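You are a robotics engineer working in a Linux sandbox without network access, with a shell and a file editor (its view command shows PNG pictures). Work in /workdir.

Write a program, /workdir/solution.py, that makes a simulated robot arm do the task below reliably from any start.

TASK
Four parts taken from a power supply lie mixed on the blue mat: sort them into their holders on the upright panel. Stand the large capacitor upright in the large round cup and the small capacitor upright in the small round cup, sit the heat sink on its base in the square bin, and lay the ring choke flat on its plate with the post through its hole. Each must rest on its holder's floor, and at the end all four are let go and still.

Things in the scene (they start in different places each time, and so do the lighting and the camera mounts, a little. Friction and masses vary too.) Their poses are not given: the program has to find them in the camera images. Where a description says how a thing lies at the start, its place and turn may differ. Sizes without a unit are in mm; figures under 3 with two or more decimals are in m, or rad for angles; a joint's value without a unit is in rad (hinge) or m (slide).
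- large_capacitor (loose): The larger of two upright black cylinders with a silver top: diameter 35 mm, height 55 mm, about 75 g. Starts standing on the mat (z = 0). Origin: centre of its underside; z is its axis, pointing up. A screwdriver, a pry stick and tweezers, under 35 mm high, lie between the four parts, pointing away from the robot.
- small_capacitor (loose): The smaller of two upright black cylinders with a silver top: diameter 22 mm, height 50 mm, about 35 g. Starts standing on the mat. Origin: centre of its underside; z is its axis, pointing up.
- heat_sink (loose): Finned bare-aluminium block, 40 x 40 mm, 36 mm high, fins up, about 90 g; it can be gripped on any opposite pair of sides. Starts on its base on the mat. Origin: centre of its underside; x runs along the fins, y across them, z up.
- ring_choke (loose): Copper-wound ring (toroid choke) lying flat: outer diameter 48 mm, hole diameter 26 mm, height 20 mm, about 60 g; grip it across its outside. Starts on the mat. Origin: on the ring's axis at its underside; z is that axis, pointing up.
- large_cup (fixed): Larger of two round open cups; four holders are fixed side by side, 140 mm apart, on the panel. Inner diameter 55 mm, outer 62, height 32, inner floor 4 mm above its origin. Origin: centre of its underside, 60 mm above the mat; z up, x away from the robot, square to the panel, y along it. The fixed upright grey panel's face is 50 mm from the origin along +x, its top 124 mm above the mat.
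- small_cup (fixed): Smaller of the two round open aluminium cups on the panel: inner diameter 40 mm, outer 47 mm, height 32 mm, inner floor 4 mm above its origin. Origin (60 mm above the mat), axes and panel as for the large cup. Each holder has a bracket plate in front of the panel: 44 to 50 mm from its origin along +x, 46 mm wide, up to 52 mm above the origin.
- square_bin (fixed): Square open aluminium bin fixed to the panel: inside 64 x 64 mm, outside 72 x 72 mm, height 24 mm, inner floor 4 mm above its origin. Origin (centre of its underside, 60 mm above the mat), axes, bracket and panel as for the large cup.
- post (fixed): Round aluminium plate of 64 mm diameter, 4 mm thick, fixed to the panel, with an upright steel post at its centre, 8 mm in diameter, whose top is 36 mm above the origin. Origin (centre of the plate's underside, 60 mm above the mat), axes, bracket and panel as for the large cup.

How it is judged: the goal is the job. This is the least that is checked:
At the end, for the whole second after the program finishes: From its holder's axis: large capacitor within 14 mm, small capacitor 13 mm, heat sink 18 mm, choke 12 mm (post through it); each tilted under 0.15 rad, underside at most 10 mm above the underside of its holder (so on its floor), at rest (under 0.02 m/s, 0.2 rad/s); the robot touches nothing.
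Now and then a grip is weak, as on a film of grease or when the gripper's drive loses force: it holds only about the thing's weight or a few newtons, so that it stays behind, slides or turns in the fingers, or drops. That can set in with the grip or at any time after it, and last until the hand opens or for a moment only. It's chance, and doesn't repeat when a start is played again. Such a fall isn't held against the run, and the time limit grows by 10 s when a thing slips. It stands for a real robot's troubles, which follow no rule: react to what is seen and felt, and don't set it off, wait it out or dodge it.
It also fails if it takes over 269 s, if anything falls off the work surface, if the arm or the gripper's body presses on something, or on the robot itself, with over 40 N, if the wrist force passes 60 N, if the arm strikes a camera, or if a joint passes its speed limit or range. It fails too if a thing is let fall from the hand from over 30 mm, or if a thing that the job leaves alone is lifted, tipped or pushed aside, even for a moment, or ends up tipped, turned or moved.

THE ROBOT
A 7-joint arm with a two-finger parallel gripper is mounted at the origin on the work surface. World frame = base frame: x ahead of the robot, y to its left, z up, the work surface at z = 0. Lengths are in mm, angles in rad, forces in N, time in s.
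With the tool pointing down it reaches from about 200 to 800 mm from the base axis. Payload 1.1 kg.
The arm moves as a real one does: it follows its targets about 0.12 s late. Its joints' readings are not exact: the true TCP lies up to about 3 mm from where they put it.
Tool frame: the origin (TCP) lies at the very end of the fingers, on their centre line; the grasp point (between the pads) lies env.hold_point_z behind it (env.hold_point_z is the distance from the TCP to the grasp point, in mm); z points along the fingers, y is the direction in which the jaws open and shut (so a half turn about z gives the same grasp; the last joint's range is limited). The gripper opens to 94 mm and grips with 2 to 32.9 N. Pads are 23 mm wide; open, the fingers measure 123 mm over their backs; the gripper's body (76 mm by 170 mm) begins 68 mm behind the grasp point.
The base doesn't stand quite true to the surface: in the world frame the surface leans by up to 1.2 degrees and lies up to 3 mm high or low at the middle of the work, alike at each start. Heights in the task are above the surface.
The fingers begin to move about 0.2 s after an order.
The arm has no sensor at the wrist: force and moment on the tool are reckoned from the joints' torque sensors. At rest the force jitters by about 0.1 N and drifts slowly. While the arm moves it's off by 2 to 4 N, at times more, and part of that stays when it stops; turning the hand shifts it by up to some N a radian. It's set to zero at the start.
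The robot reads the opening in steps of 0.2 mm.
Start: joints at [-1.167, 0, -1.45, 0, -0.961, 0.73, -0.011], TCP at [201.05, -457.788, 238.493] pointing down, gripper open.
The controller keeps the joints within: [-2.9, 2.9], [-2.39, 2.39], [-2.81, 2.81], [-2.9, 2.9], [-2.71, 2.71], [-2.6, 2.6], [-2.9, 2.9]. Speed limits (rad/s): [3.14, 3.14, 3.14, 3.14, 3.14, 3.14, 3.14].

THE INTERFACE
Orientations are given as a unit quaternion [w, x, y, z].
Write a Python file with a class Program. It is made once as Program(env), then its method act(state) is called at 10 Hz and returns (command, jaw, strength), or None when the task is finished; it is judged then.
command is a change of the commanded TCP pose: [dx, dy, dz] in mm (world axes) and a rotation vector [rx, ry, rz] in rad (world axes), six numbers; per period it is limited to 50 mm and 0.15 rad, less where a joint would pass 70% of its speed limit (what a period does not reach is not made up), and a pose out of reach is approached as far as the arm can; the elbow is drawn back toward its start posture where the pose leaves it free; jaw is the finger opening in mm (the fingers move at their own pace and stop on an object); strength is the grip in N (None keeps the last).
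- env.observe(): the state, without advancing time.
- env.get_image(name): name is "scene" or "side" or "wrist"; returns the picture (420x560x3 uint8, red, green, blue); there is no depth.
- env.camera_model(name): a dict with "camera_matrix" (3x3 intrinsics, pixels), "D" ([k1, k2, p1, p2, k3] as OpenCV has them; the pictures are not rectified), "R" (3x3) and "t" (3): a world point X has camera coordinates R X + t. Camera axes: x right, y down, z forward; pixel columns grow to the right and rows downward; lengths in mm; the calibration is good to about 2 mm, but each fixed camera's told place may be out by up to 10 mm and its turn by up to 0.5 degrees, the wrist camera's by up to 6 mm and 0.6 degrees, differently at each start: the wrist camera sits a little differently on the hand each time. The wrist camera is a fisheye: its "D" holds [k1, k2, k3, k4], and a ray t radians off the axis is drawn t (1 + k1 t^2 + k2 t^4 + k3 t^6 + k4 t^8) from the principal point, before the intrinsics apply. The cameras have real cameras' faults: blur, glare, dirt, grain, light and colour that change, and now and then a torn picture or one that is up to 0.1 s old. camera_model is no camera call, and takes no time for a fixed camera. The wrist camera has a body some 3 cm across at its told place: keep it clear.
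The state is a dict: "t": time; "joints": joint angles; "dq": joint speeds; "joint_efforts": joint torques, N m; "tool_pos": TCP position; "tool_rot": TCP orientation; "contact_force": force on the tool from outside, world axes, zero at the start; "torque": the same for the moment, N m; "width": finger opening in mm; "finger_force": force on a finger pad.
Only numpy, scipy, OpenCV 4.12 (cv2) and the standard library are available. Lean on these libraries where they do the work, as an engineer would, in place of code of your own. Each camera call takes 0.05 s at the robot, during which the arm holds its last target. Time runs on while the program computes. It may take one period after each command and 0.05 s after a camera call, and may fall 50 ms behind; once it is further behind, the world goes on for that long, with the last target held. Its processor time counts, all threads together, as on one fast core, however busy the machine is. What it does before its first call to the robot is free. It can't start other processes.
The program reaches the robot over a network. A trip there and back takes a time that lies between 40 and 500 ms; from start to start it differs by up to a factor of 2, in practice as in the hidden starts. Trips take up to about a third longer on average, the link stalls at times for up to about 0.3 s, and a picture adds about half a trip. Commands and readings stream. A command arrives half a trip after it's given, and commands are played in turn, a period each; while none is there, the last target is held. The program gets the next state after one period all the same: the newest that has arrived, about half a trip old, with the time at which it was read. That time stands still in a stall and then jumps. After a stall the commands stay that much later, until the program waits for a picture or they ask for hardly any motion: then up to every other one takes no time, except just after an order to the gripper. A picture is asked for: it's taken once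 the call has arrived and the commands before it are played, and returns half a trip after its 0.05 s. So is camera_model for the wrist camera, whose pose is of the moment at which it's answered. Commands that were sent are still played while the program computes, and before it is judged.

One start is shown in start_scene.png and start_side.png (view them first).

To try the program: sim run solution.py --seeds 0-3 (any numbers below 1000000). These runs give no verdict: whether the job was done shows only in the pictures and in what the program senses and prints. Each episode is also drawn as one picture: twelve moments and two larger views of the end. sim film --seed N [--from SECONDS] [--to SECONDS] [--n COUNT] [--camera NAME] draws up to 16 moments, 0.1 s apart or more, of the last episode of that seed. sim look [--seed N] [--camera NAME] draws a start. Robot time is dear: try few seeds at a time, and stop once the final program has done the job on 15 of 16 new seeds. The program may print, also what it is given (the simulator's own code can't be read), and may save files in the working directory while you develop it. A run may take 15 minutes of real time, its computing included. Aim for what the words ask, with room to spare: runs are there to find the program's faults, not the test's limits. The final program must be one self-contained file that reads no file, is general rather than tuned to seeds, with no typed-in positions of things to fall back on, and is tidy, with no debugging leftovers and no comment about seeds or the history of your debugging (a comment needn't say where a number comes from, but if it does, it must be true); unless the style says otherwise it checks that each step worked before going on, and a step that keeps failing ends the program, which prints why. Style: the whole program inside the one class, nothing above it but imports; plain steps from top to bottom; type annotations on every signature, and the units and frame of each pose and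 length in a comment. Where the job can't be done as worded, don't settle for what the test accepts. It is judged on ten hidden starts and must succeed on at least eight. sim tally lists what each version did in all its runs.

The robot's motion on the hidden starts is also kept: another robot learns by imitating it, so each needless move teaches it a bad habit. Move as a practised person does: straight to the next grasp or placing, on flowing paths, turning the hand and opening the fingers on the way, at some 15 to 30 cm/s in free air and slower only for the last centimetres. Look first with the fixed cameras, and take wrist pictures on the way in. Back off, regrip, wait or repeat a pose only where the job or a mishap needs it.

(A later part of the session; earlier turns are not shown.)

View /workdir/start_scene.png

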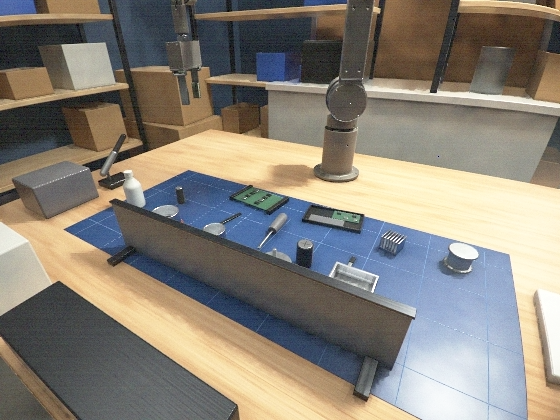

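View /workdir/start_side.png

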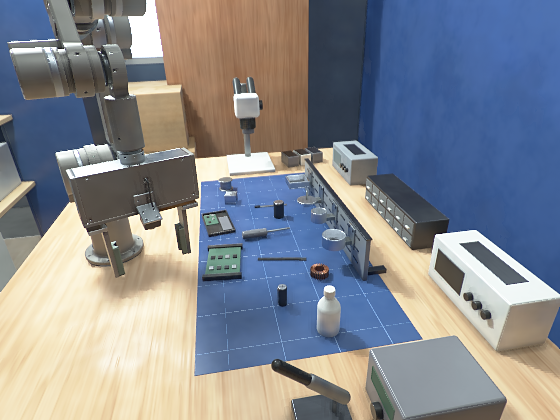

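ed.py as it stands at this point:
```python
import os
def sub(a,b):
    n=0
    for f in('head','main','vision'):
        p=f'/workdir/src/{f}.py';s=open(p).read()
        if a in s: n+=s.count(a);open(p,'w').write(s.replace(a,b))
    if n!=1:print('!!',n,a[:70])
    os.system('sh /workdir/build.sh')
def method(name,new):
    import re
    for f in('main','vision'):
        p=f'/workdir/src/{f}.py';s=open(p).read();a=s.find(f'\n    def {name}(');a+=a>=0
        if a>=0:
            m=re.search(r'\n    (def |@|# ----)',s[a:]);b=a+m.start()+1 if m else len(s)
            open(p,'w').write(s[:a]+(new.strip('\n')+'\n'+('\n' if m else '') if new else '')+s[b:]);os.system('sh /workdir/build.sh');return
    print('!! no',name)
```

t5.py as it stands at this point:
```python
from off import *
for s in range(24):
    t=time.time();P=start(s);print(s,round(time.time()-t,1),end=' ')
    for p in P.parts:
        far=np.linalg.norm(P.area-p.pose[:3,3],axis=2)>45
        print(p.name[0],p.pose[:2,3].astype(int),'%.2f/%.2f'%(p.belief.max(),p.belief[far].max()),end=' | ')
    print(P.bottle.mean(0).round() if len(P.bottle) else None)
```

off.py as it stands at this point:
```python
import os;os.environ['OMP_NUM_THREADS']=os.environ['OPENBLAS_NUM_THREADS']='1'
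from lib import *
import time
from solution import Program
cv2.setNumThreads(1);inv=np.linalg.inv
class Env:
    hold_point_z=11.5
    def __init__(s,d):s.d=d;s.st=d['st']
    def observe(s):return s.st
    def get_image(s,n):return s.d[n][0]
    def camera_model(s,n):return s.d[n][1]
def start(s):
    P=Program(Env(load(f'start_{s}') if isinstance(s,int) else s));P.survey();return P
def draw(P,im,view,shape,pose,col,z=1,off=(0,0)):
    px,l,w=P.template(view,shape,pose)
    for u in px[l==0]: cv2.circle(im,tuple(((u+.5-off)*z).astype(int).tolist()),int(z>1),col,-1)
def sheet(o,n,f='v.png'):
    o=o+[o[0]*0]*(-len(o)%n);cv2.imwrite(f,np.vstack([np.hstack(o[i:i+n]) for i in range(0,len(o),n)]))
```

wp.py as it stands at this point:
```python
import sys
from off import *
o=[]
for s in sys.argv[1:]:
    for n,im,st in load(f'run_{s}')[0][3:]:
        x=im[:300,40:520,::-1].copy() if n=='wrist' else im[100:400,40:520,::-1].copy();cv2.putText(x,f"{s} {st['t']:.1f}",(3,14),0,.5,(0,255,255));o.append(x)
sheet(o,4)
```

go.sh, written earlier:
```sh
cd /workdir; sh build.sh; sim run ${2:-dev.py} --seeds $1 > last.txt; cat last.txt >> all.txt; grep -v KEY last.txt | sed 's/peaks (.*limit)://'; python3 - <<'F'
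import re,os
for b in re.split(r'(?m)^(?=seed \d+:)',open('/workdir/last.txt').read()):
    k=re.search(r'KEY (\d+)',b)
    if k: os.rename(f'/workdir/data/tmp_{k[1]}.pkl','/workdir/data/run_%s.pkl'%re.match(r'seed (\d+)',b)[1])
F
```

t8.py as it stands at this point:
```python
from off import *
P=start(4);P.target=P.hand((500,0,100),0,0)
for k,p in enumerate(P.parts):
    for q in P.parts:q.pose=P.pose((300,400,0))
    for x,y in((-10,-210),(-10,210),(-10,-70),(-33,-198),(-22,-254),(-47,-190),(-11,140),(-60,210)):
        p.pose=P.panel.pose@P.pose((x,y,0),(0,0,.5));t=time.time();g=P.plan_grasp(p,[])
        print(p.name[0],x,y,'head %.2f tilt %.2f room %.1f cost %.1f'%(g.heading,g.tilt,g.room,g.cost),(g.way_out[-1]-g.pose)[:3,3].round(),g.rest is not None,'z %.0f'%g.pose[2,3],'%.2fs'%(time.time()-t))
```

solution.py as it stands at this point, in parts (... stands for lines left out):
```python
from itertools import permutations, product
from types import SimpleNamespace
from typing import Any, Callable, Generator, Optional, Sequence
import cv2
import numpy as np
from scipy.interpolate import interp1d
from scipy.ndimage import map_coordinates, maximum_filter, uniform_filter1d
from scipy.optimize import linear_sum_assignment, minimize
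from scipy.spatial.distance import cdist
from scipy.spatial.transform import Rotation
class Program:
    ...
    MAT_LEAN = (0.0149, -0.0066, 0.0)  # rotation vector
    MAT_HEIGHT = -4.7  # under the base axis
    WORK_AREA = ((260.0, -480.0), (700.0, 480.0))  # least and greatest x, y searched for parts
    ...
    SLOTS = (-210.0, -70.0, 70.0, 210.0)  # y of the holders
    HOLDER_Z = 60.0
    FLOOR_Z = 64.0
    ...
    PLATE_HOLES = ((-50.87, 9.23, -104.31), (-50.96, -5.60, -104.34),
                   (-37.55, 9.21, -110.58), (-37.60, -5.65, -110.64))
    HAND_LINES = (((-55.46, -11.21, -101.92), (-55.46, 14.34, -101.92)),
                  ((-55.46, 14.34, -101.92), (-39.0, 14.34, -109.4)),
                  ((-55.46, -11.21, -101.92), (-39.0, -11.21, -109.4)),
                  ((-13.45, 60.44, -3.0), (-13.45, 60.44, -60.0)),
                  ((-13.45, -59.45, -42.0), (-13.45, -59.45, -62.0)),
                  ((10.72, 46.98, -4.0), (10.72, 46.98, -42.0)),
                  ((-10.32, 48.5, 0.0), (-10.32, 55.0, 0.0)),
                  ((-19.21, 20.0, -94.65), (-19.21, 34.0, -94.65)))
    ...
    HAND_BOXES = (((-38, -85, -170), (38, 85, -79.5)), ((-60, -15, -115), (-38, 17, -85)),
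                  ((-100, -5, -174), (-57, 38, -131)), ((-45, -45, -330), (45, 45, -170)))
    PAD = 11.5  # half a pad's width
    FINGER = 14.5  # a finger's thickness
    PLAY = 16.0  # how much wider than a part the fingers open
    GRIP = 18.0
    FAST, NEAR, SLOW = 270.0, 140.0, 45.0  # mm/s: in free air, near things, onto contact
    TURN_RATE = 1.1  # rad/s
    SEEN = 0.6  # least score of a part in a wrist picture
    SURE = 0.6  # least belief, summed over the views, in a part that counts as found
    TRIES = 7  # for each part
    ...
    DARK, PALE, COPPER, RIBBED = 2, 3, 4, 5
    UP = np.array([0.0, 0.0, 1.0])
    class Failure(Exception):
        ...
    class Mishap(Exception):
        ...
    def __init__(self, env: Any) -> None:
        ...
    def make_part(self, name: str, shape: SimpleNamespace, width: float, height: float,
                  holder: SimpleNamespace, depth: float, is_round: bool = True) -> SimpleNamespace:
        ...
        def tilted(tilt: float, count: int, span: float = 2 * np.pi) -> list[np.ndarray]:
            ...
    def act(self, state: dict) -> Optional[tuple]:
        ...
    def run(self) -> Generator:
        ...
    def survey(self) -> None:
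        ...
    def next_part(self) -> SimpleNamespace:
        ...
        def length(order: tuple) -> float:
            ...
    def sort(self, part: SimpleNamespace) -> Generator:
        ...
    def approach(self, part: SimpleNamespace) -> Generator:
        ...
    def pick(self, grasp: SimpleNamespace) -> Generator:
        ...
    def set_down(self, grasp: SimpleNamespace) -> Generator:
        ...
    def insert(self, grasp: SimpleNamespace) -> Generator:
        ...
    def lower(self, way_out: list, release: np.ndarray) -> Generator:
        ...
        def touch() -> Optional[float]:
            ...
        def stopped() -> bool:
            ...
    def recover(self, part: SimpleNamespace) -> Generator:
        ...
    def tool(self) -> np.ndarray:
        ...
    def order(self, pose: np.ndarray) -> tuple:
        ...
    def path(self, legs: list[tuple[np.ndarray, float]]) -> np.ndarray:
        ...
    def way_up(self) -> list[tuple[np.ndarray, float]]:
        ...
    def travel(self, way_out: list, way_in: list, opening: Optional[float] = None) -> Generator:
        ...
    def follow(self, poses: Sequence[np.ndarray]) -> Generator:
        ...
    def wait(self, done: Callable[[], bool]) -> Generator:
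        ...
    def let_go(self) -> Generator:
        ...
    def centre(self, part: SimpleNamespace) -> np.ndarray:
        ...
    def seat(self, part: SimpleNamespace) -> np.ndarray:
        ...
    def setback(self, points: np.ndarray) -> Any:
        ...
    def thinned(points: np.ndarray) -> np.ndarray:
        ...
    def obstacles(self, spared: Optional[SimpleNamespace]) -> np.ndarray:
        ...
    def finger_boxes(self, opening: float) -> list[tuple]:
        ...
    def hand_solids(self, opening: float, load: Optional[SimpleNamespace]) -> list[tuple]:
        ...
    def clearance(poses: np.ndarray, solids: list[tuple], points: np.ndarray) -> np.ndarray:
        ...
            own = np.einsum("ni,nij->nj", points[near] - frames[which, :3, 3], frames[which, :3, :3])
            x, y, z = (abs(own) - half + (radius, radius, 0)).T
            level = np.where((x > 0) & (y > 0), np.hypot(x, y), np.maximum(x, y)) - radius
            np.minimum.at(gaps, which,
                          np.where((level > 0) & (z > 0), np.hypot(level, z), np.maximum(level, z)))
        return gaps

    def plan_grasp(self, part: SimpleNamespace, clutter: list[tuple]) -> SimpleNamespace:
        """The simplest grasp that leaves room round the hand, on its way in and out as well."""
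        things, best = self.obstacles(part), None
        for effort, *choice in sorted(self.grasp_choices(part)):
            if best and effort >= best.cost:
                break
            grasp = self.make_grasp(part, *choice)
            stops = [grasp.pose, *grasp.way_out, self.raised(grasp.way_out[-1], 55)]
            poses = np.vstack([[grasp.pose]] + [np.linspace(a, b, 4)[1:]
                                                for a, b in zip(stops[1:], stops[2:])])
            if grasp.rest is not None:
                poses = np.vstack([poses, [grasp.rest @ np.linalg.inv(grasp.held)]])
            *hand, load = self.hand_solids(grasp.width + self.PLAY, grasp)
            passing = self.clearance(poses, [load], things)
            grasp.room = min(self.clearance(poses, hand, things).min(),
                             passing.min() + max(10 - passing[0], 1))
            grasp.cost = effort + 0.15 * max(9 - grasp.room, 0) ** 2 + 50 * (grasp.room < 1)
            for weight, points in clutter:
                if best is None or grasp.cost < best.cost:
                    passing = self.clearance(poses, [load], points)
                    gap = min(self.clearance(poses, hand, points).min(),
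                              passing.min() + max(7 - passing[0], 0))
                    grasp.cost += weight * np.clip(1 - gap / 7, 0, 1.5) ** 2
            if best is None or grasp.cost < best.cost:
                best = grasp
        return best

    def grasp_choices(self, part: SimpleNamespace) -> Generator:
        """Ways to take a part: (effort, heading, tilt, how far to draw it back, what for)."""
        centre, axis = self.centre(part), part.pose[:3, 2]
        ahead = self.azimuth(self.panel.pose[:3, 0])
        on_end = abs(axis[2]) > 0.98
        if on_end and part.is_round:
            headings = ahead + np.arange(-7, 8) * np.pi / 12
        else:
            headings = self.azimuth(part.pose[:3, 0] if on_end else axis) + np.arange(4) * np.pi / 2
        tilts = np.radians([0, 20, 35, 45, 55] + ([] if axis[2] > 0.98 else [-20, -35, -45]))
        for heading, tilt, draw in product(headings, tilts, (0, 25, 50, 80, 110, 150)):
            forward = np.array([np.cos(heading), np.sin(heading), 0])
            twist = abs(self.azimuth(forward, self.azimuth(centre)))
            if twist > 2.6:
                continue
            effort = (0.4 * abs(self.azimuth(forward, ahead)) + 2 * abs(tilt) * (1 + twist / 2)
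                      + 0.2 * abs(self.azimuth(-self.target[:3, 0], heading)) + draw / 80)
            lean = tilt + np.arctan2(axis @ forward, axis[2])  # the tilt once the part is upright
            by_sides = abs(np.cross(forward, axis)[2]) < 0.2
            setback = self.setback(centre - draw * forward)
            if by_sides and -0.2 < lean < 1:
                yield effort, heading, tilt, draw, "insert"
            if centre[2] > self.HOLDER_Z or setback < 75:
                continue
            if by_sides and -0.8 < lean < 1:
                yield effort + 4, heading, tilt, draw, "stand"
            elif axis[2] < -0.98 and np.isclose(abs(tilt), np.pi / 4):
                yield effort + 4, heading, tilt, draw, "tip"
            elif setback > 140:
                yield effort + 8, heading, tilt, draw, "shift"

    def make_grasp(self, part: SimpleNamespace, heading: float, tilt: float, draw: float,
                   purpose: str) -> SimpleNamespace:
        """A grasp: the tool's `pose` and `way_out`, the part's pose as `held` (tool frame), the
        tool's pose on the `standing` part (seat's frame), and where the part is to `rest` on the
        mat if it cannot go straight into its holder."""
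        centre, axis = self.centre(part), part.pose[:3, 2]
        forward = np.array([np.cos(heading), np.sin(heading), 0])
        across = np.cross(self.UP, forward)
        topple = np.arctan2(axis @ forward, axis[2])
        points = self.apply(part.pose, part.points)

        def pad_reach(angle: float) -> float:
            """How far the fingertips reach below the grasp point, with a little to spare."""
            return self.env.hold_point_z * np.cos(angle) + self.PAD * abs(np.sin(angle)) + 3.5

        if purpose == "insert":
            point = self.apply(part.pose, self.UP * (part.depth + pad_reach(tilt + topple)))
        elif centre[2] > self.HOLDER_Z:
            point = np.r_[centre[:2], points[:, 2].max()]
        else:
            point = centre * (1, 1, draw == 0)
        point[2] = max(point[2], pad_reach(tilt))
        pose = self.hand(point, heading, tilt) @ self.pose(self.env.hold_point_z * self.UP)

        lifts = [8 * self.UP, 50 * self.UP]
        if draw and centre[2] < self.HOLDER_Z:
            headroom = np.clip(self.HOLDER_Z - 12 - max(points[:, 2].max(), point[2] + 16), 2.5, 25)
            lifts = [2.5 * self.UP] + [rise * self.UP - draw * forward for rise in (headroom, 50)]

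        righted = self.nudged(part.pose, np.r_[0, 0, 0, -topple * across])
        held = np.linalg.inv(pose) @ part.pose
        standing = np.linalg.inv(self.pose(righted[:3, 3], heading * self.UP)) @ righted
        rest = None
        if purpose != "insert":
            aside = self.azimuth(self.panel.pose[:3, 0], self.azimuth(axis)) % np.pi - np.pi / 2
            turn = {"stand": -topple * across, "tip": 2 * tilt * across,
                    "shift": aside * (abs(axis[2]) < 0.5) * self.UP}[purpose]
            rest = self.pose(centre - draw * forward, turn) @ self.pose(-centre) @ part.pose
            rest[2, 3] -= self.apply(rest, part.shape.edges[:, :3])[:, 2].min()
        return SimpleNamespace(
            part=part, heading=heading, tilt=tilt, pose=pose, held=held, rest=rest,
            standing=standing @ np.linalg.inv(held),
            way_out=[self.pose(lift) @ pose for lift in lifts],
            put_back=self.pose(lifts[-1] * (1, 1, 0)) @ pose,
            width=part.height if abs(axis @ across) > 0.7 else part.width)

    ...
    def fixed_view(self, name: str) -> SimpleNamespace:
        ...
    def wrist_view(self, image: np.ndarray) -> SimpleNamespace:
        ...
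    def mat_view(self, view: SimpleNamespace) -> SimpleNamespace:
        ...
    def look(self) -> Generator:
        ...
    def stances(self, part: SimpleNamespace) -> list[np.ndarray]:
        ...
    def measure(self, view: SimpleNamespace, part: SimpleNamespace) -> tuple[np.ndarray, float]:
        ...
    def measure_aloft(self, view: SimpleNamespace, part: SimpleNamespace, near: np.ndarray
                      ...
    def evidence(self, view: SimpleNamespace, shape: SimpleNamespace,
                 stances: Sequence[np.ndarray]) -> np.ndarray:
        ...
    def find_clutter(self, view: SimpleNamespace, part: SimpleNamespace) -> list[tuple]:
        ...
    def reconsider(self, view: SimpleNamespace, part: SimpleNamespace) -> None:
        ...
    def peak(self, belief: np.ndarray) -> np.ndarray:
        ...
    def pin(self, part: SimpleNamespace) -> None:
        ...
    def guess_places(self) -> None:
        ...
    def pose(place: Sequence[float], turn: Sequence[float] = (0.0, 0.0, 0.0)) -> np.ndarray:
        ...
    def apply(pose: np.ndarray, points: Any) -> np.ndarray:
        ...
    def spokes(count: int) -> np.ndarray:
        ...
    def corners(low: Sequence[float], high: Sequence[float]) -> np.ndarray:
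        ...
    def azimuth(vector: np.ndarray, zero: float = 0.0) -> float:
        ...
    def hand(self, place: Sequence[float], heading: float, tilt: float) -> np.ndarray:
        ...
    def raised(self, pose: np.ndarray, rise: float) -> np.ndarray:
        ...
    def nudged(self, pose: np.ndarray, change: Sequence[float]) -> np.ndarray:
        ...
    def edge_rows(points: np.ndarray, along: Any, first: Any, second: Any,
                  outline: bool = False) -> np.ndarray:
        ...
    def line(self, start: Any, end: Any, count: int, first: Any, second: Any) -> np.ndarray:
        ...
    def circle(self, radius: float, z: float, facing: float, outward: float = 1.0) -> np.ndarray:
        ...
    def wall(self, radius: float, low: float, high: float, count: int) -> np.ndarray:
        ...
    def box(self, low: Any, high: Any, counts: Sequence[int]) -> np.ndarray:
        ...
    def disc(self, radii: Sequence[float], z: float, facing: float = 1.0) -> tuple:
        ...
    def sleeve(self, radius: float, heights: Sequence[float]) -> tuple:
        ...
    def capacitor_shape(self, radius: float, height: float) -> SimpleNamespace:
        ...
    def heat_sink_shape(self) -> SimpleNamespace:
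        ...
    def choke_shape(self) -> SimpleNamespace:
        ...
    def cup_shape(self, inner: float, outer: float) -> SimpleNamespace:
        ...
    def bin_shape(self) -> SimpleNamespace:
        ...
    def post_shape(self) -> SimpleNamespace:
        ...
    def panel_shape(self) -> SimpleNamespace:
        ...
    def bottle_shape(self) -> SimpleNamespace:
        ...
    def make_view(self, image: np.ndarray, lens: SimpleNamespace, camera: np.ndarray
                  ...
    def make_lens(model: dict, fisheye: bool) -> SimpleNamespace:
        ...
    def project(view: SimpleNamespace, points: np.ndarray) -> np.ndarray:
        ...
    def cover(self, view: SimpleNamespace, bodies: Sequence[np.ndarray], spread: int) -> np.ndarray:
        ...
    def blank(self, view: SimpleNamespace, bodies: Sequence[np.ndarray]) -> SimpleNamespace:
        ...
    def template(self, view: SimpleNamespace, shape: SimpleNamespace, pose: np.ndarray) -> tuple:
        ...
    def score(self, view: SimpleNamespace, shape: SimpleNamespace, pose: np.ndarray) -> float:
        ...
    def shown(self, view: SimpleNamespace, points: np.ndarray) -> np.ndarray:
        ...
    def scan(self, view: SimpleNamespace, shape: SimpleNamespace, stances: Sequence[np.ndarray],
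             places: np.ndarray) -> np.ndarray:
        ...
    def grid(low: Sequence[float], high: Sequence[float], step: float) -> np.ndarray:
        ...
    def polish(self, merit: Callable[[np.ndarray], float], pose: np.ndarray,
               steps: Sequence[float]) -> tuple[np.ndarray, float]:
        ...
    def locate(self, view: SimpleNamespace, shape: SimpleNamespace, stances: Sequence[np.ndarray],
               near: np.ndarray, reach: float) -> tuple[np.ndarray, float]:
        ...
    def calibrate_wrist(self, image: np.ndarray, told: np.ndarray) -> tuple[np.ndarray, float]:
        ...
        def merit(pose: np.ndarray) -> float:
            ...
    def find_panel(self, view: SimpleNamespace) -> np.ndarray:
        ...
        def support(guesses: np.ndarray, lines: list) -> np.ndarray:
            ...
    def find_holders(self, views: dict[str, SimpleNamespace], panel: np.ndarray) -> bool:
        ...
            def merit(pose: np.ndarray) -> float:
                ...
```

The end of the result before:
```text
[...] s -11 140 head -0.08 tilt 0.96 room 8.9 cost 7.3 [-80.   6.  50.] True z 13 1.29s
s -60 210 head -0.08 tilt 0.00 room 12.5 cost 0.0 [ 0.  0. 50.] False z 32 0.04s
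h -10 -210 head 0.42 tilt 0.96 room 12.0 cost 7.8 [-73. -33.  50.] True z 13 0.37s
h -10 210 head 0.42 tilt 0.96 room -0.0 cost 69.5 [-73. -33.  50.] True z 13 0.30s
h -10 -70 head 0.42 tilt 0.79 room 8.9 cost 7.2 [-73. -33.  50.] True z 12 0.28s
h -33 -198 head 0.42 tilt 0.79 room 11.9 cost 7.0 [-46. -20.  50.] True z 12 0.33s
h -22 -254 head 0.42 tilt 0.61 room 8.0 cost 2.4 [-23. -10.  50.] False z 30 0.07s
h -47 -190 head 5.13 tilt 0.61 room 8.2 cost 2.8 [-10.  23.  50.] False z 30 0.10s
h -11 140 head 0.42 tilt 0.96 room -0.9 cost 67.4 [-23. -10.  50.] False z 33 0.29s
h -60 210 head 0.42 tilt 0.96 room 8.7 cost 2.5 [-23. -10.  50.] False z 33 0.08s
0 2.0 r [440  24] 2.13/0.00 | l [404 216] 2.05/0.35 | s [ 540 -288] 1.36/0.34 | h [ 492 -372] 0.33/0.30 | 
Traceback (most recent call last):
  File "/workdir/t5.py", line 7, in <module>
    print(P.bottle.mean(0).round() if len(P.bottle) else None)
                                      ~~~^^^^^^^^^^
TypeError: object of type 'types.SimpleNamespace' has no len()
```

```bash
cd /workdir; sed -i 's/print(P.bottle.mean.*/print()/' t5.py; python3 - <<'E'
from ed import *
method('plan_grasp','''
    def plan_grasp(self, part: SimpleNamespace, clutter: list[tuple]) -> SimpleNamespace:
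        """The simplest grasp that leaves room round the hand, on its way in and out as well."""
        def squeeze(room: float) -> float:
            return 0.15 * max(9 - room, 0) ** 2 + 50 * (room < 1)

        things = self.obstacles(part)
        things = things[np.linalg.norm(things - self.centre(part), axis=1) < 260]
        choices = list(self.grasp_choices(part))
        holds = list({hold for _, hold, _ in choices})
        rooms = self.clearance(np.array([self.make_grasp(part, *hold, 1).pose for hold in holds]),
                               self.hand_solids(part.width + self.PLAY, None), things)
        least = {hold: squeeze(room) for hold, room in zip(holds, rooms)}

        best = SimpleNamespace(cost=np.inf)
        for effort, hold, draw in sorted(choices, key=lambda choice: choice[0] + least[choice[1]]):
            if effort + least[hold] >= best.cost:
                break
            grasp = self.make_grasp(part, *hold, draw)
            stops = [*grasp.way_out, self.raised(grasp.way_out[-1], 55)]
            poses = [[grasp.pose]] + [np.linspace(a, b, 4)[1:] for a, b in zip(stops, stops[1:])]
            if grasp.rest is not None:
                poses.append([grasp.rest @ np.linalg.inv(grasp.held)])
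            poses = np.vstack(poses)
            *hand, load = self.hand_solids(grasp.width + self.PLAY, grasp)

            def room_among(points: np.ndarray) -> float:
                """The least gap on the way; the part may pass as close as it now lies."""
                passing = self.clearance(poses, [load], points)
                return min(self.clearance(poses, hand, points).min(),
                           (passing.min() + 1) * 10 / np.clip(passing[0] + 1, 2, 10))

            grasp.room = room_among(things)
            grasp.cost = effort + squeeze(grasp.room)
            for weight, points in clutter:
                if grasp.cost < best.cost:
                    grasp.cost += weight * np.clip(1 - room_among(points) / 7, 0, 1.5) ** 2
            if grasp.cost < best.cost:
                best = grasp
        return best
''')
s=open('src/main.py').read()
import re
s=re.sub(r'heading, tilt, draw, ("\w+")',r'(heading, tilt, \1), draw',s)
open('src/main.py','w').write(s)
sub("(effort, heading, tilt, how far to draw it back, what for)","effort, (heading, tilt, purpose), how far to draw it back")
sub("tilt: float, draw: float,\n                   purpose: str)","tilt: float, purpose: str,\n                   draw: float)")
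sub("[0, 20, 35, 45, 55] +","[0, 20, 35, 45, 55, 65] +")
sub('''            if centre[2] > self.HOLDER_Z or setback < 75:''','''            if setback < 70:''')
sub("-0.8 < lean < 1:","-0.8 < lean < 1.2:")
E
python3 t8.py | awk 'NR%2==0'; python3 t5.py | cut -c1-150;  sh go.sh 11,16,19
```

```text
r -10 210 head -0.08 tilt 0.96 room 6.8 cost 4.1 [-80.   6.  50.] False z 13 0.12s
r -33 -198 head -0.08 tilt 0.61 room 11.1 cost 2.0 [-50.   4.  50.] False z 10 0.14s
r -47 -190 head -0.34 tilt 0.35 room 7.8 cost 1.4 [-24.   8.  50.] False z 7 0.13s
r -60 210 head -0.08 tilt 0.35 room 16.0 cost 1.2 [-25.   2.  50.] False z 7 0.12s
l -10 210 head 0.18 tilt 1.13 room 10.0 cost 8.5 [-148.  -27.   50.] True z 14 0.13s
l -33 -198 head -0.60 tilt 0.61 room 6.4 cost 3.4 [-41.  28.  50.] False z 38 0.12s
l -47 -190 head -0.34 tilt 0.00 room 10.0 cost 0.5 [-24.   8.  50.] False z 32 0.12s
l -60 210 head -0.08 tilt 0.00 room 8.3 cost 0.1 [ 0.  0. 50.] False z 32 0.11s
s -10 210 head 0.18 tilt 1.13 room 8.5 cost 7.7 [-79. -14.  50.] True z 14 0.10s
s -33 -198 head -0.34 tilt 0.61 room 5.1 cost 4.1 [-24.   8.  50.] False z 38 0.13s
s -47 -190 head -0.34 tilt 0.00 room 9.9 cost 0.2 [ 0.  0. 50.] False z 32 0.12s
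s -60 210 head -0.08 tilt 0.00 room 12.5 cost 0.0 [ 0.  0. 50.] False z 32 0.11s
h -10 210 head 0.42 tilt 1.13 room 6.7 cost 8.4 [-73. -33.  50.] True z 14 0.03s
h -33 -198 head 0.42 tilt 0.79 room 11.9 cost 7.0 [-46. -20.  50.] True z 12 0.03s
h -47 -190 head 5.13 tilt 0.61 room 8.2 cost 2.8 [-10.  23.  50.] False z 30 0.03s
h -60 210 head 0.42 tilt 0.96 room 8.7 cost 2.5 [-23. -10.  50.] False z 33 0.03s
0 2.0 r [440  24] 2.13/0.00 | l [404 216] 2.05/0.35 | s [ 540 -288] 1.36/0.34 | h [ 492 -372] 0.33/0.30 | 
1 2.1 r [ 564 -156] 1.04/0.06 | l [384 280] 2.13/0.60 | s [ 316 -340] 2.55/0.15 | h [512 436] 0.55/0.46 | 
2 1.9 r [ 440 -256] 2.51/0.00 | l [532   8] 1.33/0.41 | s [364 340] 1.34/0.38 | h [500 -76] 0.86/0.52 | 
3 2.0 r [520 172] 1.66/0.19 | l [ 548 -356] 1.97/0.53 | s [552 -48] 2.16/0.47 | h [416 148] 0.39/0.24 | 
4 1.6 r [ 428 -368] 2.24/0.00 | l [ 556 -172] 2.36/0.35 | s [480 244] 1.57/0.47 | h [512 148] 0.49/0.12 | 
5 1.4 r [ 428 -136] 2.26/0.00 | l [480 140] 1.99/0.42 | s [444 276] 1.54/0.19 | h [ 564 -332] 1.29/0.24 | 
6 1.4 r [ 452 -264] 2.37/0.00 | l [ 456 -156] 3.12/0.43 | s [536 384] 1.27/0.33 | h [448  68] 0.84/0.34 | 
7 1.4 r [356 344] 1.52/0.00 | l [ 564 -176] 2.05/0.32 | s [432 124] 1.74/0.53 | h [ 408 -156] 1.32/0.81 | 
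8 1.9 r [404 244] 0.66/0.00 | l [480 -96] 2.19/0.67 | s [ 376 -340] 2.51/0.45 | h [436 116] 0.95/0.41 | 
9 1.8 r [ 500 -164] 2.45/0.01 | l [392 328] 1.80/0.35 | s [532 -20] 2.19/0.34 | h [428 -12] 0.74/0.28 | 
10 1.7 r [448  28] 1.47/0.00 | l [ 508 -288] 1.68/0.39 | s [428 220] 1.78/0.26 | h [480 -56] 0.69/0.33 | 
11 2.2 r [388 368] 2.06/0.10 | l [ 396 -376] 2.84/0.18 | s [ 544 -212] 0.56/0.20 | h [520  36] 0.86/0.36 | 
12 2.3 r [ 500 -260] 2.50/0.00 | l [412 380] 1.56/0.65 | s [548 160] 1.94/0.15 | h [564  44] 1.17/0.22 | 
13 2.3 r [472 252] 1.94/0.05 | l [568 -68] 0.90/0.89 | s [488  16] 1.89/0.50 | h [580 -32] 0.47/0.47 | 
14 2.3 r [492  72] 1.64/0.00 | l [512 200] 1.64/0.20 | s [ 468 -260] 1.91/0.36 | h [ 552 -212] 0.99/0.13 | 
15 2.2 r [556 360] 1.02/0.00 | l [ 416 -168] 2.60/0.18 | s [ 344 -256] 2.05/0.12 | h [472 180] 1.04/0.37 | 
16 2.3 r [ 380 -384] 2.40/0.00 | l [576 -12] 1.04/0.94 | s [508 -68] 2.66/0.40 | h [444 180] 0.96/0.36 | 
17 2.1 r [ 356 -360] 2.65/0.00 | l [420 328] 1.76/0.53 | s [516 100] 2.10/0.16 | h [508 -60] 0.57/0.24 | 
18 2.4 r [ 480 -224] 1.53/0.00 | l [448 356] 1.44/0.18 | s [504 152] 0.75/0.19 | h [ 484 -120] 1.18/0.28 | 
19 2.2 r [556  -8] 0.59/0.00 | l [472 248] 2.22/0.68 | s [444   0] 2.00/0.32 | h [ 540 -316] 0.91/0.64 | 
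20 2.3 r [ 448 -320] 3.14/0.00 | l [348 252] 1.80/0.27 | s [448 -28] 1.47/0.19 | h [ 424 -100] 0.72/0.18 | 
21 2.2 r [408 312] 1.75/0.12 | l [492 152] 1.56/0.53 | s [ 392 -196] 2.57/0.32 | h [ 548 -368] 0.62/0.27 | 
22 2.2 r [ 508 -332] 2.69/0.00 | l [464 -36] 2.15/0.50 | s [404 184] 2.03/0.72 | h [548 196] 1.17/0.49 | 
23 2.2 r [412 272] 2.07/0.07 | l [ 520 -304] 2.81/0.48 | s [520 -20] 2.20/0.38 | h [ 456 -188] 1.70/0.41 | 
seed 11: ran (53.08 s, 2.07 s of it while the program computed)
   {'wrist_N': 14.7, 'joint_speed': 0.7}
  printed:
    3.2 survey [566.86 -14.63] [('r', [388, 368], 1.9), ('l', [396, -376], 2.7), ('s', [544, -212], 0.5), ('h', [508, 28], 0.9)]
    6.5 measure large capacitor [ 398.58 -370.76    0.  ] axis [0. 0. 1.] score 0.93
    6.5 pick head -0.09 tilt 0.00 room 20 cost 0.0 out [ 0.  0. 50.] 
    8.6 gripped 34.7 18.0
    13.9 lower 1.3
    17.1 measure heat sink [515.99  35.33   0.  ] axis [0. 0. 1.] score 1.14
    17.1 pick head 7.05 tilt 0.35 room 5 cost 4.0 out [-18. -17.  50.] 
    20.1 gripped 39.7 18.0
    23.2 lower 0.8
    27.5 measure ring choke [390.33 373.3    0.  ] axis [0. 0. 1.] score 0.93
    27.5 pick head -0.10 tilt 0.00 room 20 cost 0.0 out [ 0.  0. 50.] 
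    29.6 gripped 47.4 18.0
    32.7 lower 1.0
    37.3 measure small capacitor [ 547.35 -202.34    0.  ] axis [0. 0. 1.] score 0.78
    37.3 pick head 0.16 tilt 1.13 room 9 cost 10.2 out [-79. -13.  50.] REST
    40.1 gripped 21.6 18.0
    45.0 measure small capacitor [ 470.64 -215.03    0.  ] axis [0. 0. 1.] score 0.88
    45.0 pick head -0.10 tilt 0.00 room 20 cost 0.0 out [ 0.  0. 50.] 
    47.1 gripped 21.6 18.0
    49.6 lower -3.5
    All four parts are in their holders.
seed 16: stopped at 43.19 s: the force at the wrist passed 60 N (43.19 s, 3.19 s of it while the program computed)
   {'wrist_N': 62.78, 'joint_speed': 0.7}
  printed:
    3.1 survey [607.36 -97.04] [('r', [380, -384], 2.4), ('l', [508, -68], 1.0), ('s', [568, -16], 0.8), ('h', [444, 180], 0.9)]
    6.3 measure ring choke [ 380.17 -380.46    0.  ] axis [0. 0. 1.] score 1.02
    6.3 pick head -0.03 tilt 0.00 room 20 cost 0.0 out [ 0.  0. 50.] 
    8.4 gripped 47.6 18.0
    13.2 lower 1.0
    16.5 measure small capacitor [575.95  -5.02   0.  ] axis [0. 0. 1.] score 0.53
    19.2 measure small capacitor [ 583.65 -288.42    0.  ] axis [0. 0. 1.] score 0.32
    23.2 measure small capacitor [452.36 172.87   0.  ] axis [0. 0. 1.] score 0.34
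    25.7 measure small capacitor [609.24   2.29   0.  ] axis [0. 0. 1.] score 0.29
    27.6 measure small capacitor [576.66 -17.59   0.  ] axis [0. 0. 1.] score 0.85
    27.6 pick head -0.29 tilt 0.35 room 10 cost 1.2 out [-24.   7.  50.] 
    The small capacitor: the fingers did not close on its sides; looking for it.
    29.9 recover [581.98 -18.74  35.73] 34.72
    33.0 aloft [ 26.56 -17.03   9.99] axis [-1.    0.04 -0.04] score 0.57
    33.0 aloft [8.84 3.29 0.39] axis [-0.24 -0.45  0.86] score 0.63
    33.0 recovered False [622.02 116.44  64.39] 4.6062319911737
    36.6 aloft [ -0.42   3.16 -15.76] axis [-0.45  0.18  0.88] score 0.62
    36.6 measure small capacitor [615.67 108.33  70.14] axis [-0.45  0.18  0.88] score 0.62
    36.6 pick head 2.76 tilt 0.00 room 5 cost 4.0 out [ 0.  0. 50.] 
    The small capacitor: the fingers did not close on its sides; looking for it.
    40.0 recover [613.1   51.03 110.78] 6.448
seed 19: ran (46.42 s, 1.65 s of it while the program computed)
   {'wrist_N': 8.0, 'joint_speed': 0.55}
  printed:
    3.1 survey [571.03  49.24] [('r', [556, -8], 0.6), ('l', [472, 248], 2.3), ('s', [444, 0], 2.0), ('h', [540, -316], 0.9)]
    6.5 measure heat sink [ 542.26 -319.71    0.  ] axis [0. 0. 1.] score 1.48
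    6.5 pick head 0.11 tilt 0.00 room 16 cost 0.1 out [ 0.  0. 50.] 
    9.0 gripped 39.9 18.0
    15.1 lower 1.4
    18.4 measure large capacitor [469.73 245.02   0.  ] axis [0. 0. 1.] score 0.89
    18.4 pick head -0.09 tilt 0.00 room 20 cost 0.0 out [ 0.  0. 50.] 
    20.5 gripped 34.7 18.0
    25.6 lower 0.9
    29.2 measure small capacitor [441.81  -4.77   0.  ] axis [0. 0. 1.] score 0.94
    29.2 pick head -0.09 tilt 0.00 room 20 cost 0.0 out [ 0.  0. 50.] 
    31.4 gripped 21.6 18.0
    34.1 lower 0.6
    37.5 measure ring choke [551.87 -14.48   0.  ] axis [0. 0. 1.] score 1.09
    37.5 pick head -0.09 tilt 0.79 room 9 cost 2.6 out [-80.   8.  50.] 
    40.0 gripped 47.4 18.0
    43.0 lower 1.2
    All four parts are in their holders.
seed 11 drawn, picture: /workdir/pics/film_37_11.png
seed 16 drawn, picture: /workdir/pics/film_37_16.png
seed 19 drawn, picture: /workdir/pics/film_37_19.png
3 run
```

```bash
cd /workdir; python3 - <<'E'
from off import *
P=Program(None)
pics,m,log,ev=load('run_11')
for i,(st,T,j) in enumerate(log):
    if 33<st['t']<50 and i%3==0: P.state=st;print('%.1f'%st['t'],st['joints'],np.abs(st['dq']).max().round(1),np.abs(st['dq']).argmax(),P.tool()[:3,3].round(),T[:3,3].round(),st['contact_force'].round())
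E
python3 wp.py 11 19
```

View /workdir/pics/film_37_11.png

View /workdir/v.png

```text
33.3 [ 0.3   0.4  -1.37  0.01 -0.74  0.61  0.4 ] 0.0 5 [586. 192.  69.] [584. 193.  69.] [1. 0. 7.]
33.6 [ 0.3   0.4  -1.37  0.01 -0.74  0.61  0.4 ] 0.0 5 [586. 192.  68.] [584. 193.  69.] [2. 1. 1.]
33.8 [ 0.3   0.4  -1.37  0.01 -0.74  0.61  0.4 ] 0.0 4 [584. 192.  68.] [584. 193.  98.] [2. 0. 1.]
34.2 [ 0.3   0.4  -1.37  0.01 -0.75  0.61  0.4 ] 0.0 4 [583. 192.  68.] [574. 166. 137.] [ 2. -0.  2.]
34.5 [ 0.3   0.39 -1.37  0.01 -0.75  0.62  0.4 ] 0.1 5 [581. 191.  74.] [546.  91. 139.] [ 2.  0. -0.]
34.8 [ 0.3   0.34 -1.34  0.01 -0.78  0.66  0.39] 0.4 1 [583. 192. 120.] [518.  15. 139.] [3. 1. 1.]
35.0 [ 0.24  0.12 -1.54 -0.01 -0.8   0.51  0.31] 1.1 2 [568. 146. 147.] [490. -61. 139.] [2. 2. 0.]
35.4 [ 0.1  -0.2  -1.89  0.01 -0.8   0.26  0.11] 1.1 2 [538.  65. 147.] [ 462. -137.  139.] [0. 0. 1.]
35.7 [-0.2  -0.5  -2.2   0.26 -0.79  0.07 -0.35] 2.1 6 [507. -11. 146.] [ 440. -195.  120.] [-1.  0.  1.]
36.0 [-0.6  -0.67 -2.42  0.69 -0.77  0.11 -1.  ] 2.2 6 [484. -74. 144.] [ 439. -200.   63.] [-1. -0.  1.]
36.2 [-0.96 -0.68 -2.55  1.04 -0.71  0.33 -1.55] 2.0 6 [ 464. -134.  145.] [ 439. -200.   59.] [-2. -1.  0.]
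37.5 [-1.17 -0.25 -2.58  1.34 -0.64  0.44 -2.19] 0.0 1 [ 445. -180.   57.] [ 452. -188.   59.] [-2.  0. -0.]
37.9 [-1.17 -0.25 -2.58  1.34 -0.64  0.44 -2.19] 0.0 0 [ 444. -180.   57.] [ 478. -213.   46.] [-2.  1. -0.]
38.1 [-1.17 -0.24 -2.58  1.34 -0.65  0.43 -2.19] 0.1 1 [ 444. -179.   56.] [ 491. -211.   18.] [-2.  1.  1.]
38.5 [-1.16 -0.09 -2.49  1.42 -0.65  0.44 -2.29] 0.7 1 [ 464. -203.   56.] [ 532. -205.   16.] [-3. -0.  0.]
38.8 [-1.14  0.09 -2.43  1.51 -0.64  0.44 -2.43] 0.5 1 [ 477. -214.   29.] [ 557. -201.   14.] [-3.  0. -0.]
39.1 [-1.06  0.19 -2.38  1.61 -0.64  0.39 -2.48] 0.4 0 [ 505. -212.   13.] [ 558. -201.   14.] [-4. -1.  0.]
39.4 [-0.96  0.24 -2.33  1.69 -0.64  0.33 -2.49] 0.3 0 [ 543. -206.   13.] [ 558. -201.   14.] [-4. -0. -1.]
39.7 [-0.93  0.27 -2.3   1.72 -0.65  0.31 -2.5 ] 0.0 4 [ 556. -200.   13.] [ 558. -201.   14.] [-3. -0. -0.]
39.9 [-0.93  0.27 -2.3   1.72 -0.66  0.3  -2.5 ] 0.0 4 [ 558. -200.   13.] [ 558. -201.   14.] [-3. -0. -0.]
40.2 [-0.93  0.27 -2.3   1.72 -0.67  0.29 -2.5 ] 0.0 4 [ 558. -198.   13.] [ 549. -202.   16.] [-3.  1. -2.]
40.6 [-0.94  0.27 -2.3   1.72 -0.68  0.28 -2.5 ] 0.0 4 [ 558. -199.   14.] [ 510. -208.   16.] [-2.  1. -0.]
40.8 [-0.94  0.28 -2.3   1.71 -0.69  0.28 -2.5 ] 0.1 3 [ 557. -200.   14.] [ 480. -213.   15.] [-2. -0. -0.]
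41.1 [-1.01  0.24 -2.33  1.66 -0.71  0.29 -2.5 ] 0.4 0 [ 534. -205.   15.] [ 479. -214.   14.] [-2. -1. -1.]
41.5 [-1.13  0.2  -2.38  1.56 -0.74  0.33 -2.5 ] 0.3 0 [ 493. -213.   15.] [ 479. -214.   14.] [-3.  0. -1.]
41.8 [-1.17  0.19 -2.4   1.52 -0.75  0.34 -2.51] 0.0 4 [ 479. -214.   14.] [ 479. -214.   14.] [-2. -0. -1.]
42.1 [-1.18  0.19 -2.4   1.52 -0.76  0.33 -2.51] 0.0 5 [ 479. -213.   15.] [ 479. -214.   15.] [-2.  1.  0.]
42.3 [-1.18  0.19 -2.4   1.52 -0.77  0.32 -2.51] 0.0 4 [ 478. -213.   14.] [ 479. -214.   42.] [-2.  0.  0.]
42.7 [-1.18  0.2  -2.4   1.52 -0.78  0.32 -2.52] 0.0 4 [ 478. -212.   12.] [ 475. -213.   76.] [-2.  0.  0.]
43.0 [-1.19  0.17 -2.4   1.5  -0.8   0.3  -2.48] 0.3 1 [ 478. -212.   20.] [ 459. -213.   87.] [-3.  1. -1.]
43.3 [-1.19  0.03 -2.4   1.42 -0.84  0.26 -2.33] 0.8 6 [ 479. -216.   60.] [ 443. -212.   97.] [-2. -1. -0.]
43.5 [-1.13 -0.16 -2.37  1.18 -0.88  0.13 -1.94] 2.0 6 [ 465. -214.   75.] [ 428. -211.  107.] [-2. -0. -0.]
43.9 [-0.92 -0.24 -2.18  0.69 -0.95  0.03 -1.28] 2.2 6 [ 449. -212.   85.] [ 423. -211.  110.] [-1.  1. -0.]
44.1 [-0.69 -0.16 -1.94  0.28 -1.    0.13 -0.74] 1.5 6 [ 436. -214.   98.] [ 424. -211.  109.] [1. 1. 1.]
45.4 [-0.51  0.01 -1.72  0.04 -1.02  0.38 -0.42] 0.0 4 [ 424. -209.  107.] [ 461. -214.   82.] [ 1. -1. -1.]
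45.7 [-0.51  0.01 -1.72  0.04 -1.02  0.38 -0.42] 0.0 4 [ 424. -209.  107.] [ 471. -215.   44.] [ 1. -1. -1.]
46.0 [-0.49  0.05 -1.7   0.04 -0.99  0.39 -0.41] 0.4 1 [ 438. -210.   98.] [ 471. -215.   32.] [2. 1. 1.]
46.3 [-0.47  0.17 -1.66  0.04 -0.91  0.39 -0.38] 0.2 1 [ 470. -212.   61.] [ 471. -215.   32.] [1. 0. 1.]
46.6 [-0.46  0.2  -1.68  0.04 -0.87  0.36 -0.38] 0.1 4 [ 473. -214.   34.] [ 471. -215.   32.] [ 2. -0.  1.]
46.9 [-0.46  0.2  -1.69  0.04 -0.86  0.36 -0.38] 0.0 5 [ 473. -214.   29.] [ 471. -215.   32.] [2. 0. 2.]
47.2 [-0.46  0.2  -1.7   0.04 -0.85  0.37 -0.38] 0.0 5 [ 472. -213.   28.] [ 471. -215.   37.] [1. 0. 7.]
47.5 [-0.46  0.2  -1.7   0.04 -0.84  0.38 -0.38] 0.0 5 [ 472. -214.   28.] [ 471. -215.   76.] [-0.  1. 15.]
47.8 [-0.46  0.2  -1.7   0.04 -0.83  0.39 -0.38] 0.0 5 [ 472. -214.   28.] [ 496. -216.  131.] [ 1.  1. 11.]
48.1 [-0.46  0.18 -1.7   0.04 -0.84  0.41 -0.38] 0.2 1 [ 468. -211.   39.] [ 547. -218.  142.] [ 1.  0. -1.]
48.4 [-0.46  0.13 -1.64  0.04 -0.88  0.47 -0.38] 0.3 2 [ 474. -213.   90.] [ 550. -219.  107.] [ 2. -0.  0.]
48.7 [-0.43  0.2  -1.44  0.04 -0.87  0.59 -0.34] 0.6 2 [ 524. -215.  146.] [ 550. -219.   93.] [ 2. -0.  0.]
49.0 [-0.41  0.28 -1.39  0.04 -0.83  0.61 -0.32] 0.2 5 [ 551. -216.  132.] [ 550. -219.   93.] [3. 0. 1.]
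49.3 [-0.41  0.31 -1.43  0.04 -0.81  0.57 -0.32] 0.1 2 [ 551. -216.   97.] [ 550. -219.   93.] [ 2.  0. -0.]
49.6 [-0.41  0.32 -1.43  0.04 -0.8   0.57 -0.32] 0.0 4 [ 552. -217.   92.] [ 550. -219.   96.] [-0.  2.  9.]
49.9 [-0.41  0.32 -1.43  0.04 -0.8   0.57 -0.32] 0.0 4 [ 553. -217.   92.] [ 550. -219.   96.] [-1.  1. 11.]
```

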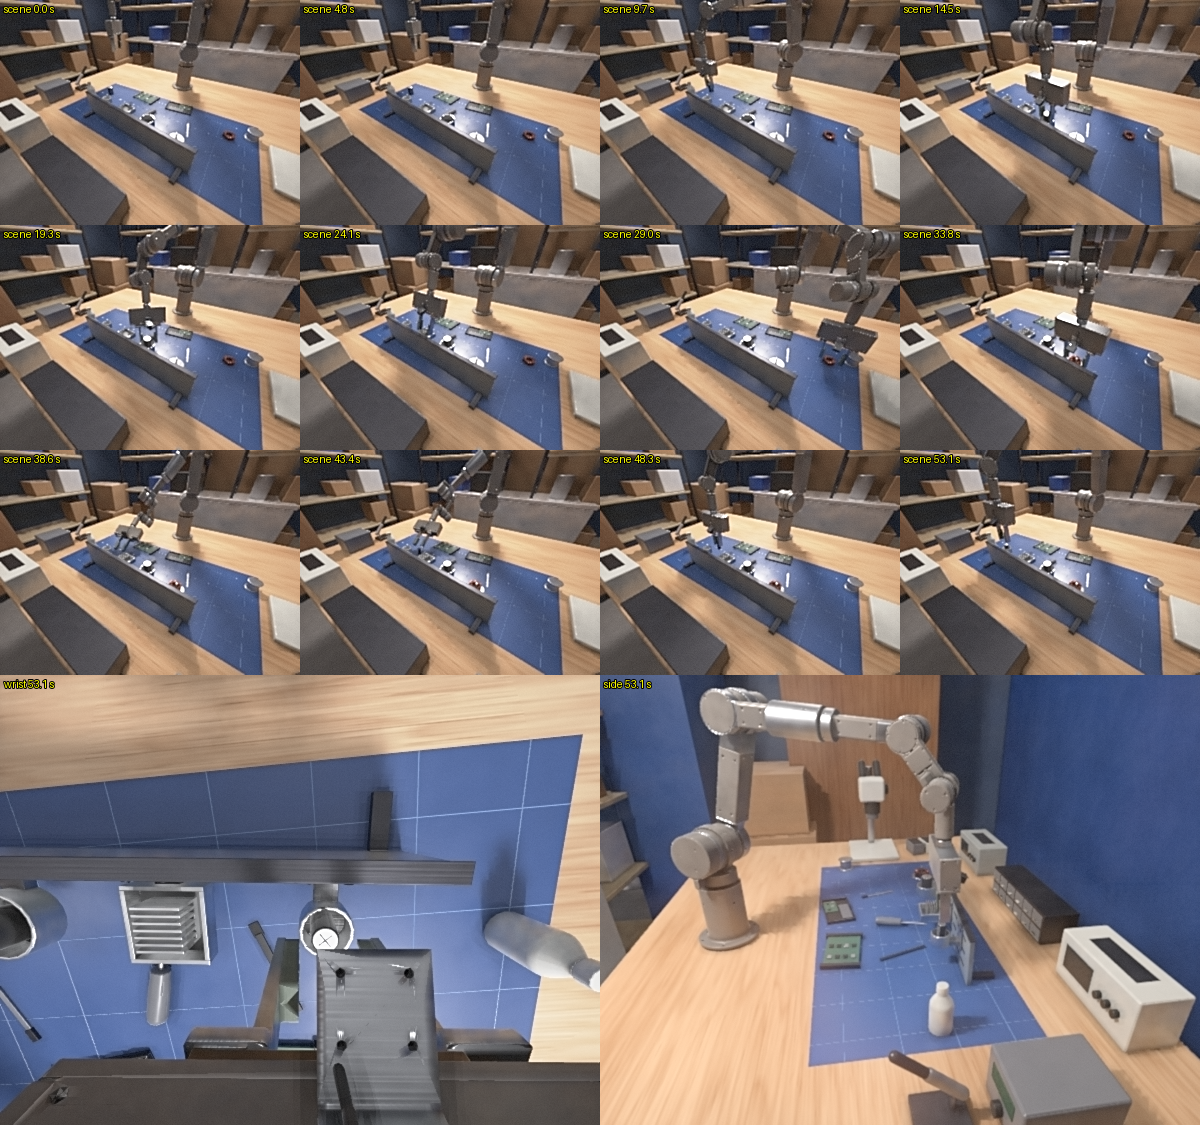

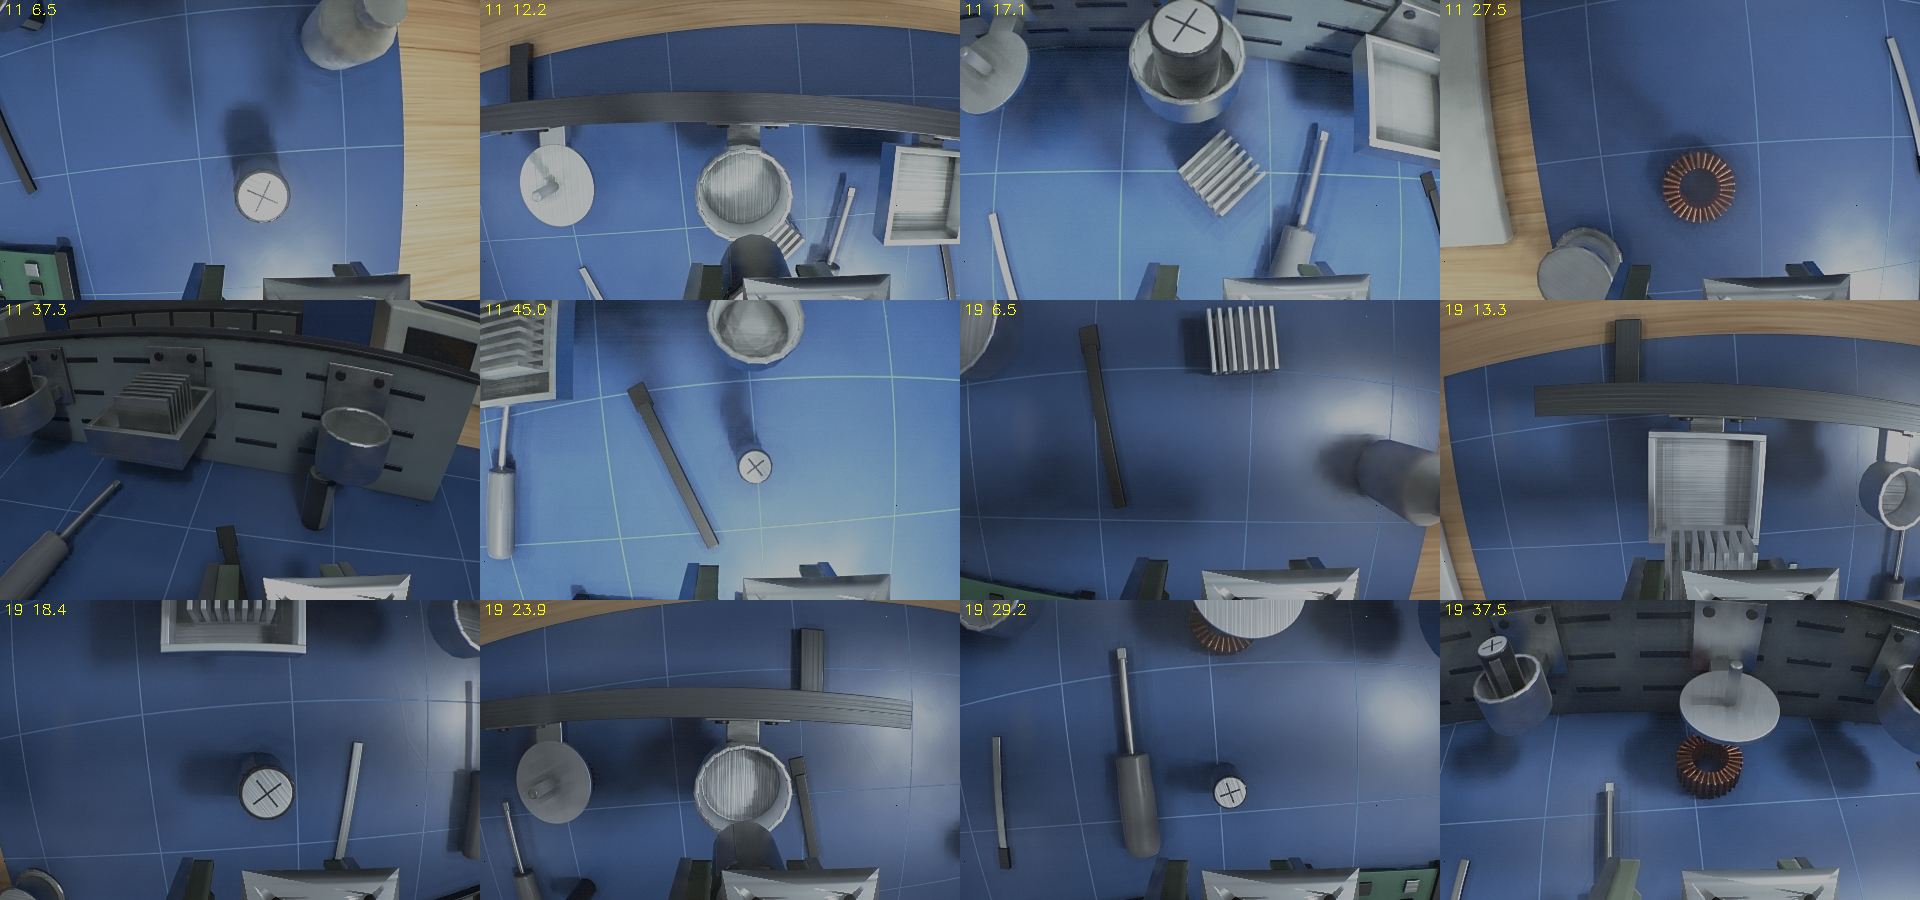

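```bash
cd /workdir; cat > fk.py <<'E'
from off import *
from itertools import product
from scipy.optimize import least_squares
S=[l[0] for s in (11,19) for l in load(f'run_{s}')[2]][::5]+load('survey_4')[1][::5]
Q=np.array([s['joints'] for s in S]);X=np.array([s['tool_pos'] for s in S]);T=np.array([TR(s) for s in S])
ax=np.eye(3)[[2,1,1,2,1,1,2]]
def chain(sg):
    M=[np.tile(np.eye(3),(len(Q),1,1))]
    for j in range(7):M.append(M[-1]@R.from_rotvec(np.outer(Q[:,j]*sg[j],ax[j])).as_matrix())
    return M
def err(sg):
    E=chain(sg)[-1].transpose(0,2,1)@T;return E.std(0).max()
sg=min(product((1,-1),repeat=7),key=err);print(sg,err(sg));M=chain(sg);print((M[-1].transpose(0,2,1)@T).mean(0))
for cols in ([(1,2),(2,2),(3,2),(5,2),(6,2)],[(1,2),(2,2),(3,2),(5,2),(6,2),(1,0),(1,1),(2,0),(3,0),(4,0),(4,1),(5,0),(6,0)]):
    A=np.stack([M[j][:,:,k].ravel() for j,k in cols],1);x=np.linalg.lstsq(A,X.ravel())[0];print(x,np.abs(A@x-X.ravel()).max())
E
python3 fk.py
```

```text
(1, 1, -1, 1, -1, 1, 1) 2.5062432356013418e-16
[[ 1. -0. -0.]
 [ 0.  1. -0.]
 [-0.  0.  1.]]
[256.58 325.71 419.28 125.34 301.37] 9.708055753407365
[252.78 325.   421.01 122.79 298.11  -0.    10.86  -0.     0.     0.    -5.6    0.    -0.  ] 1.2505552149377763e-12
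```

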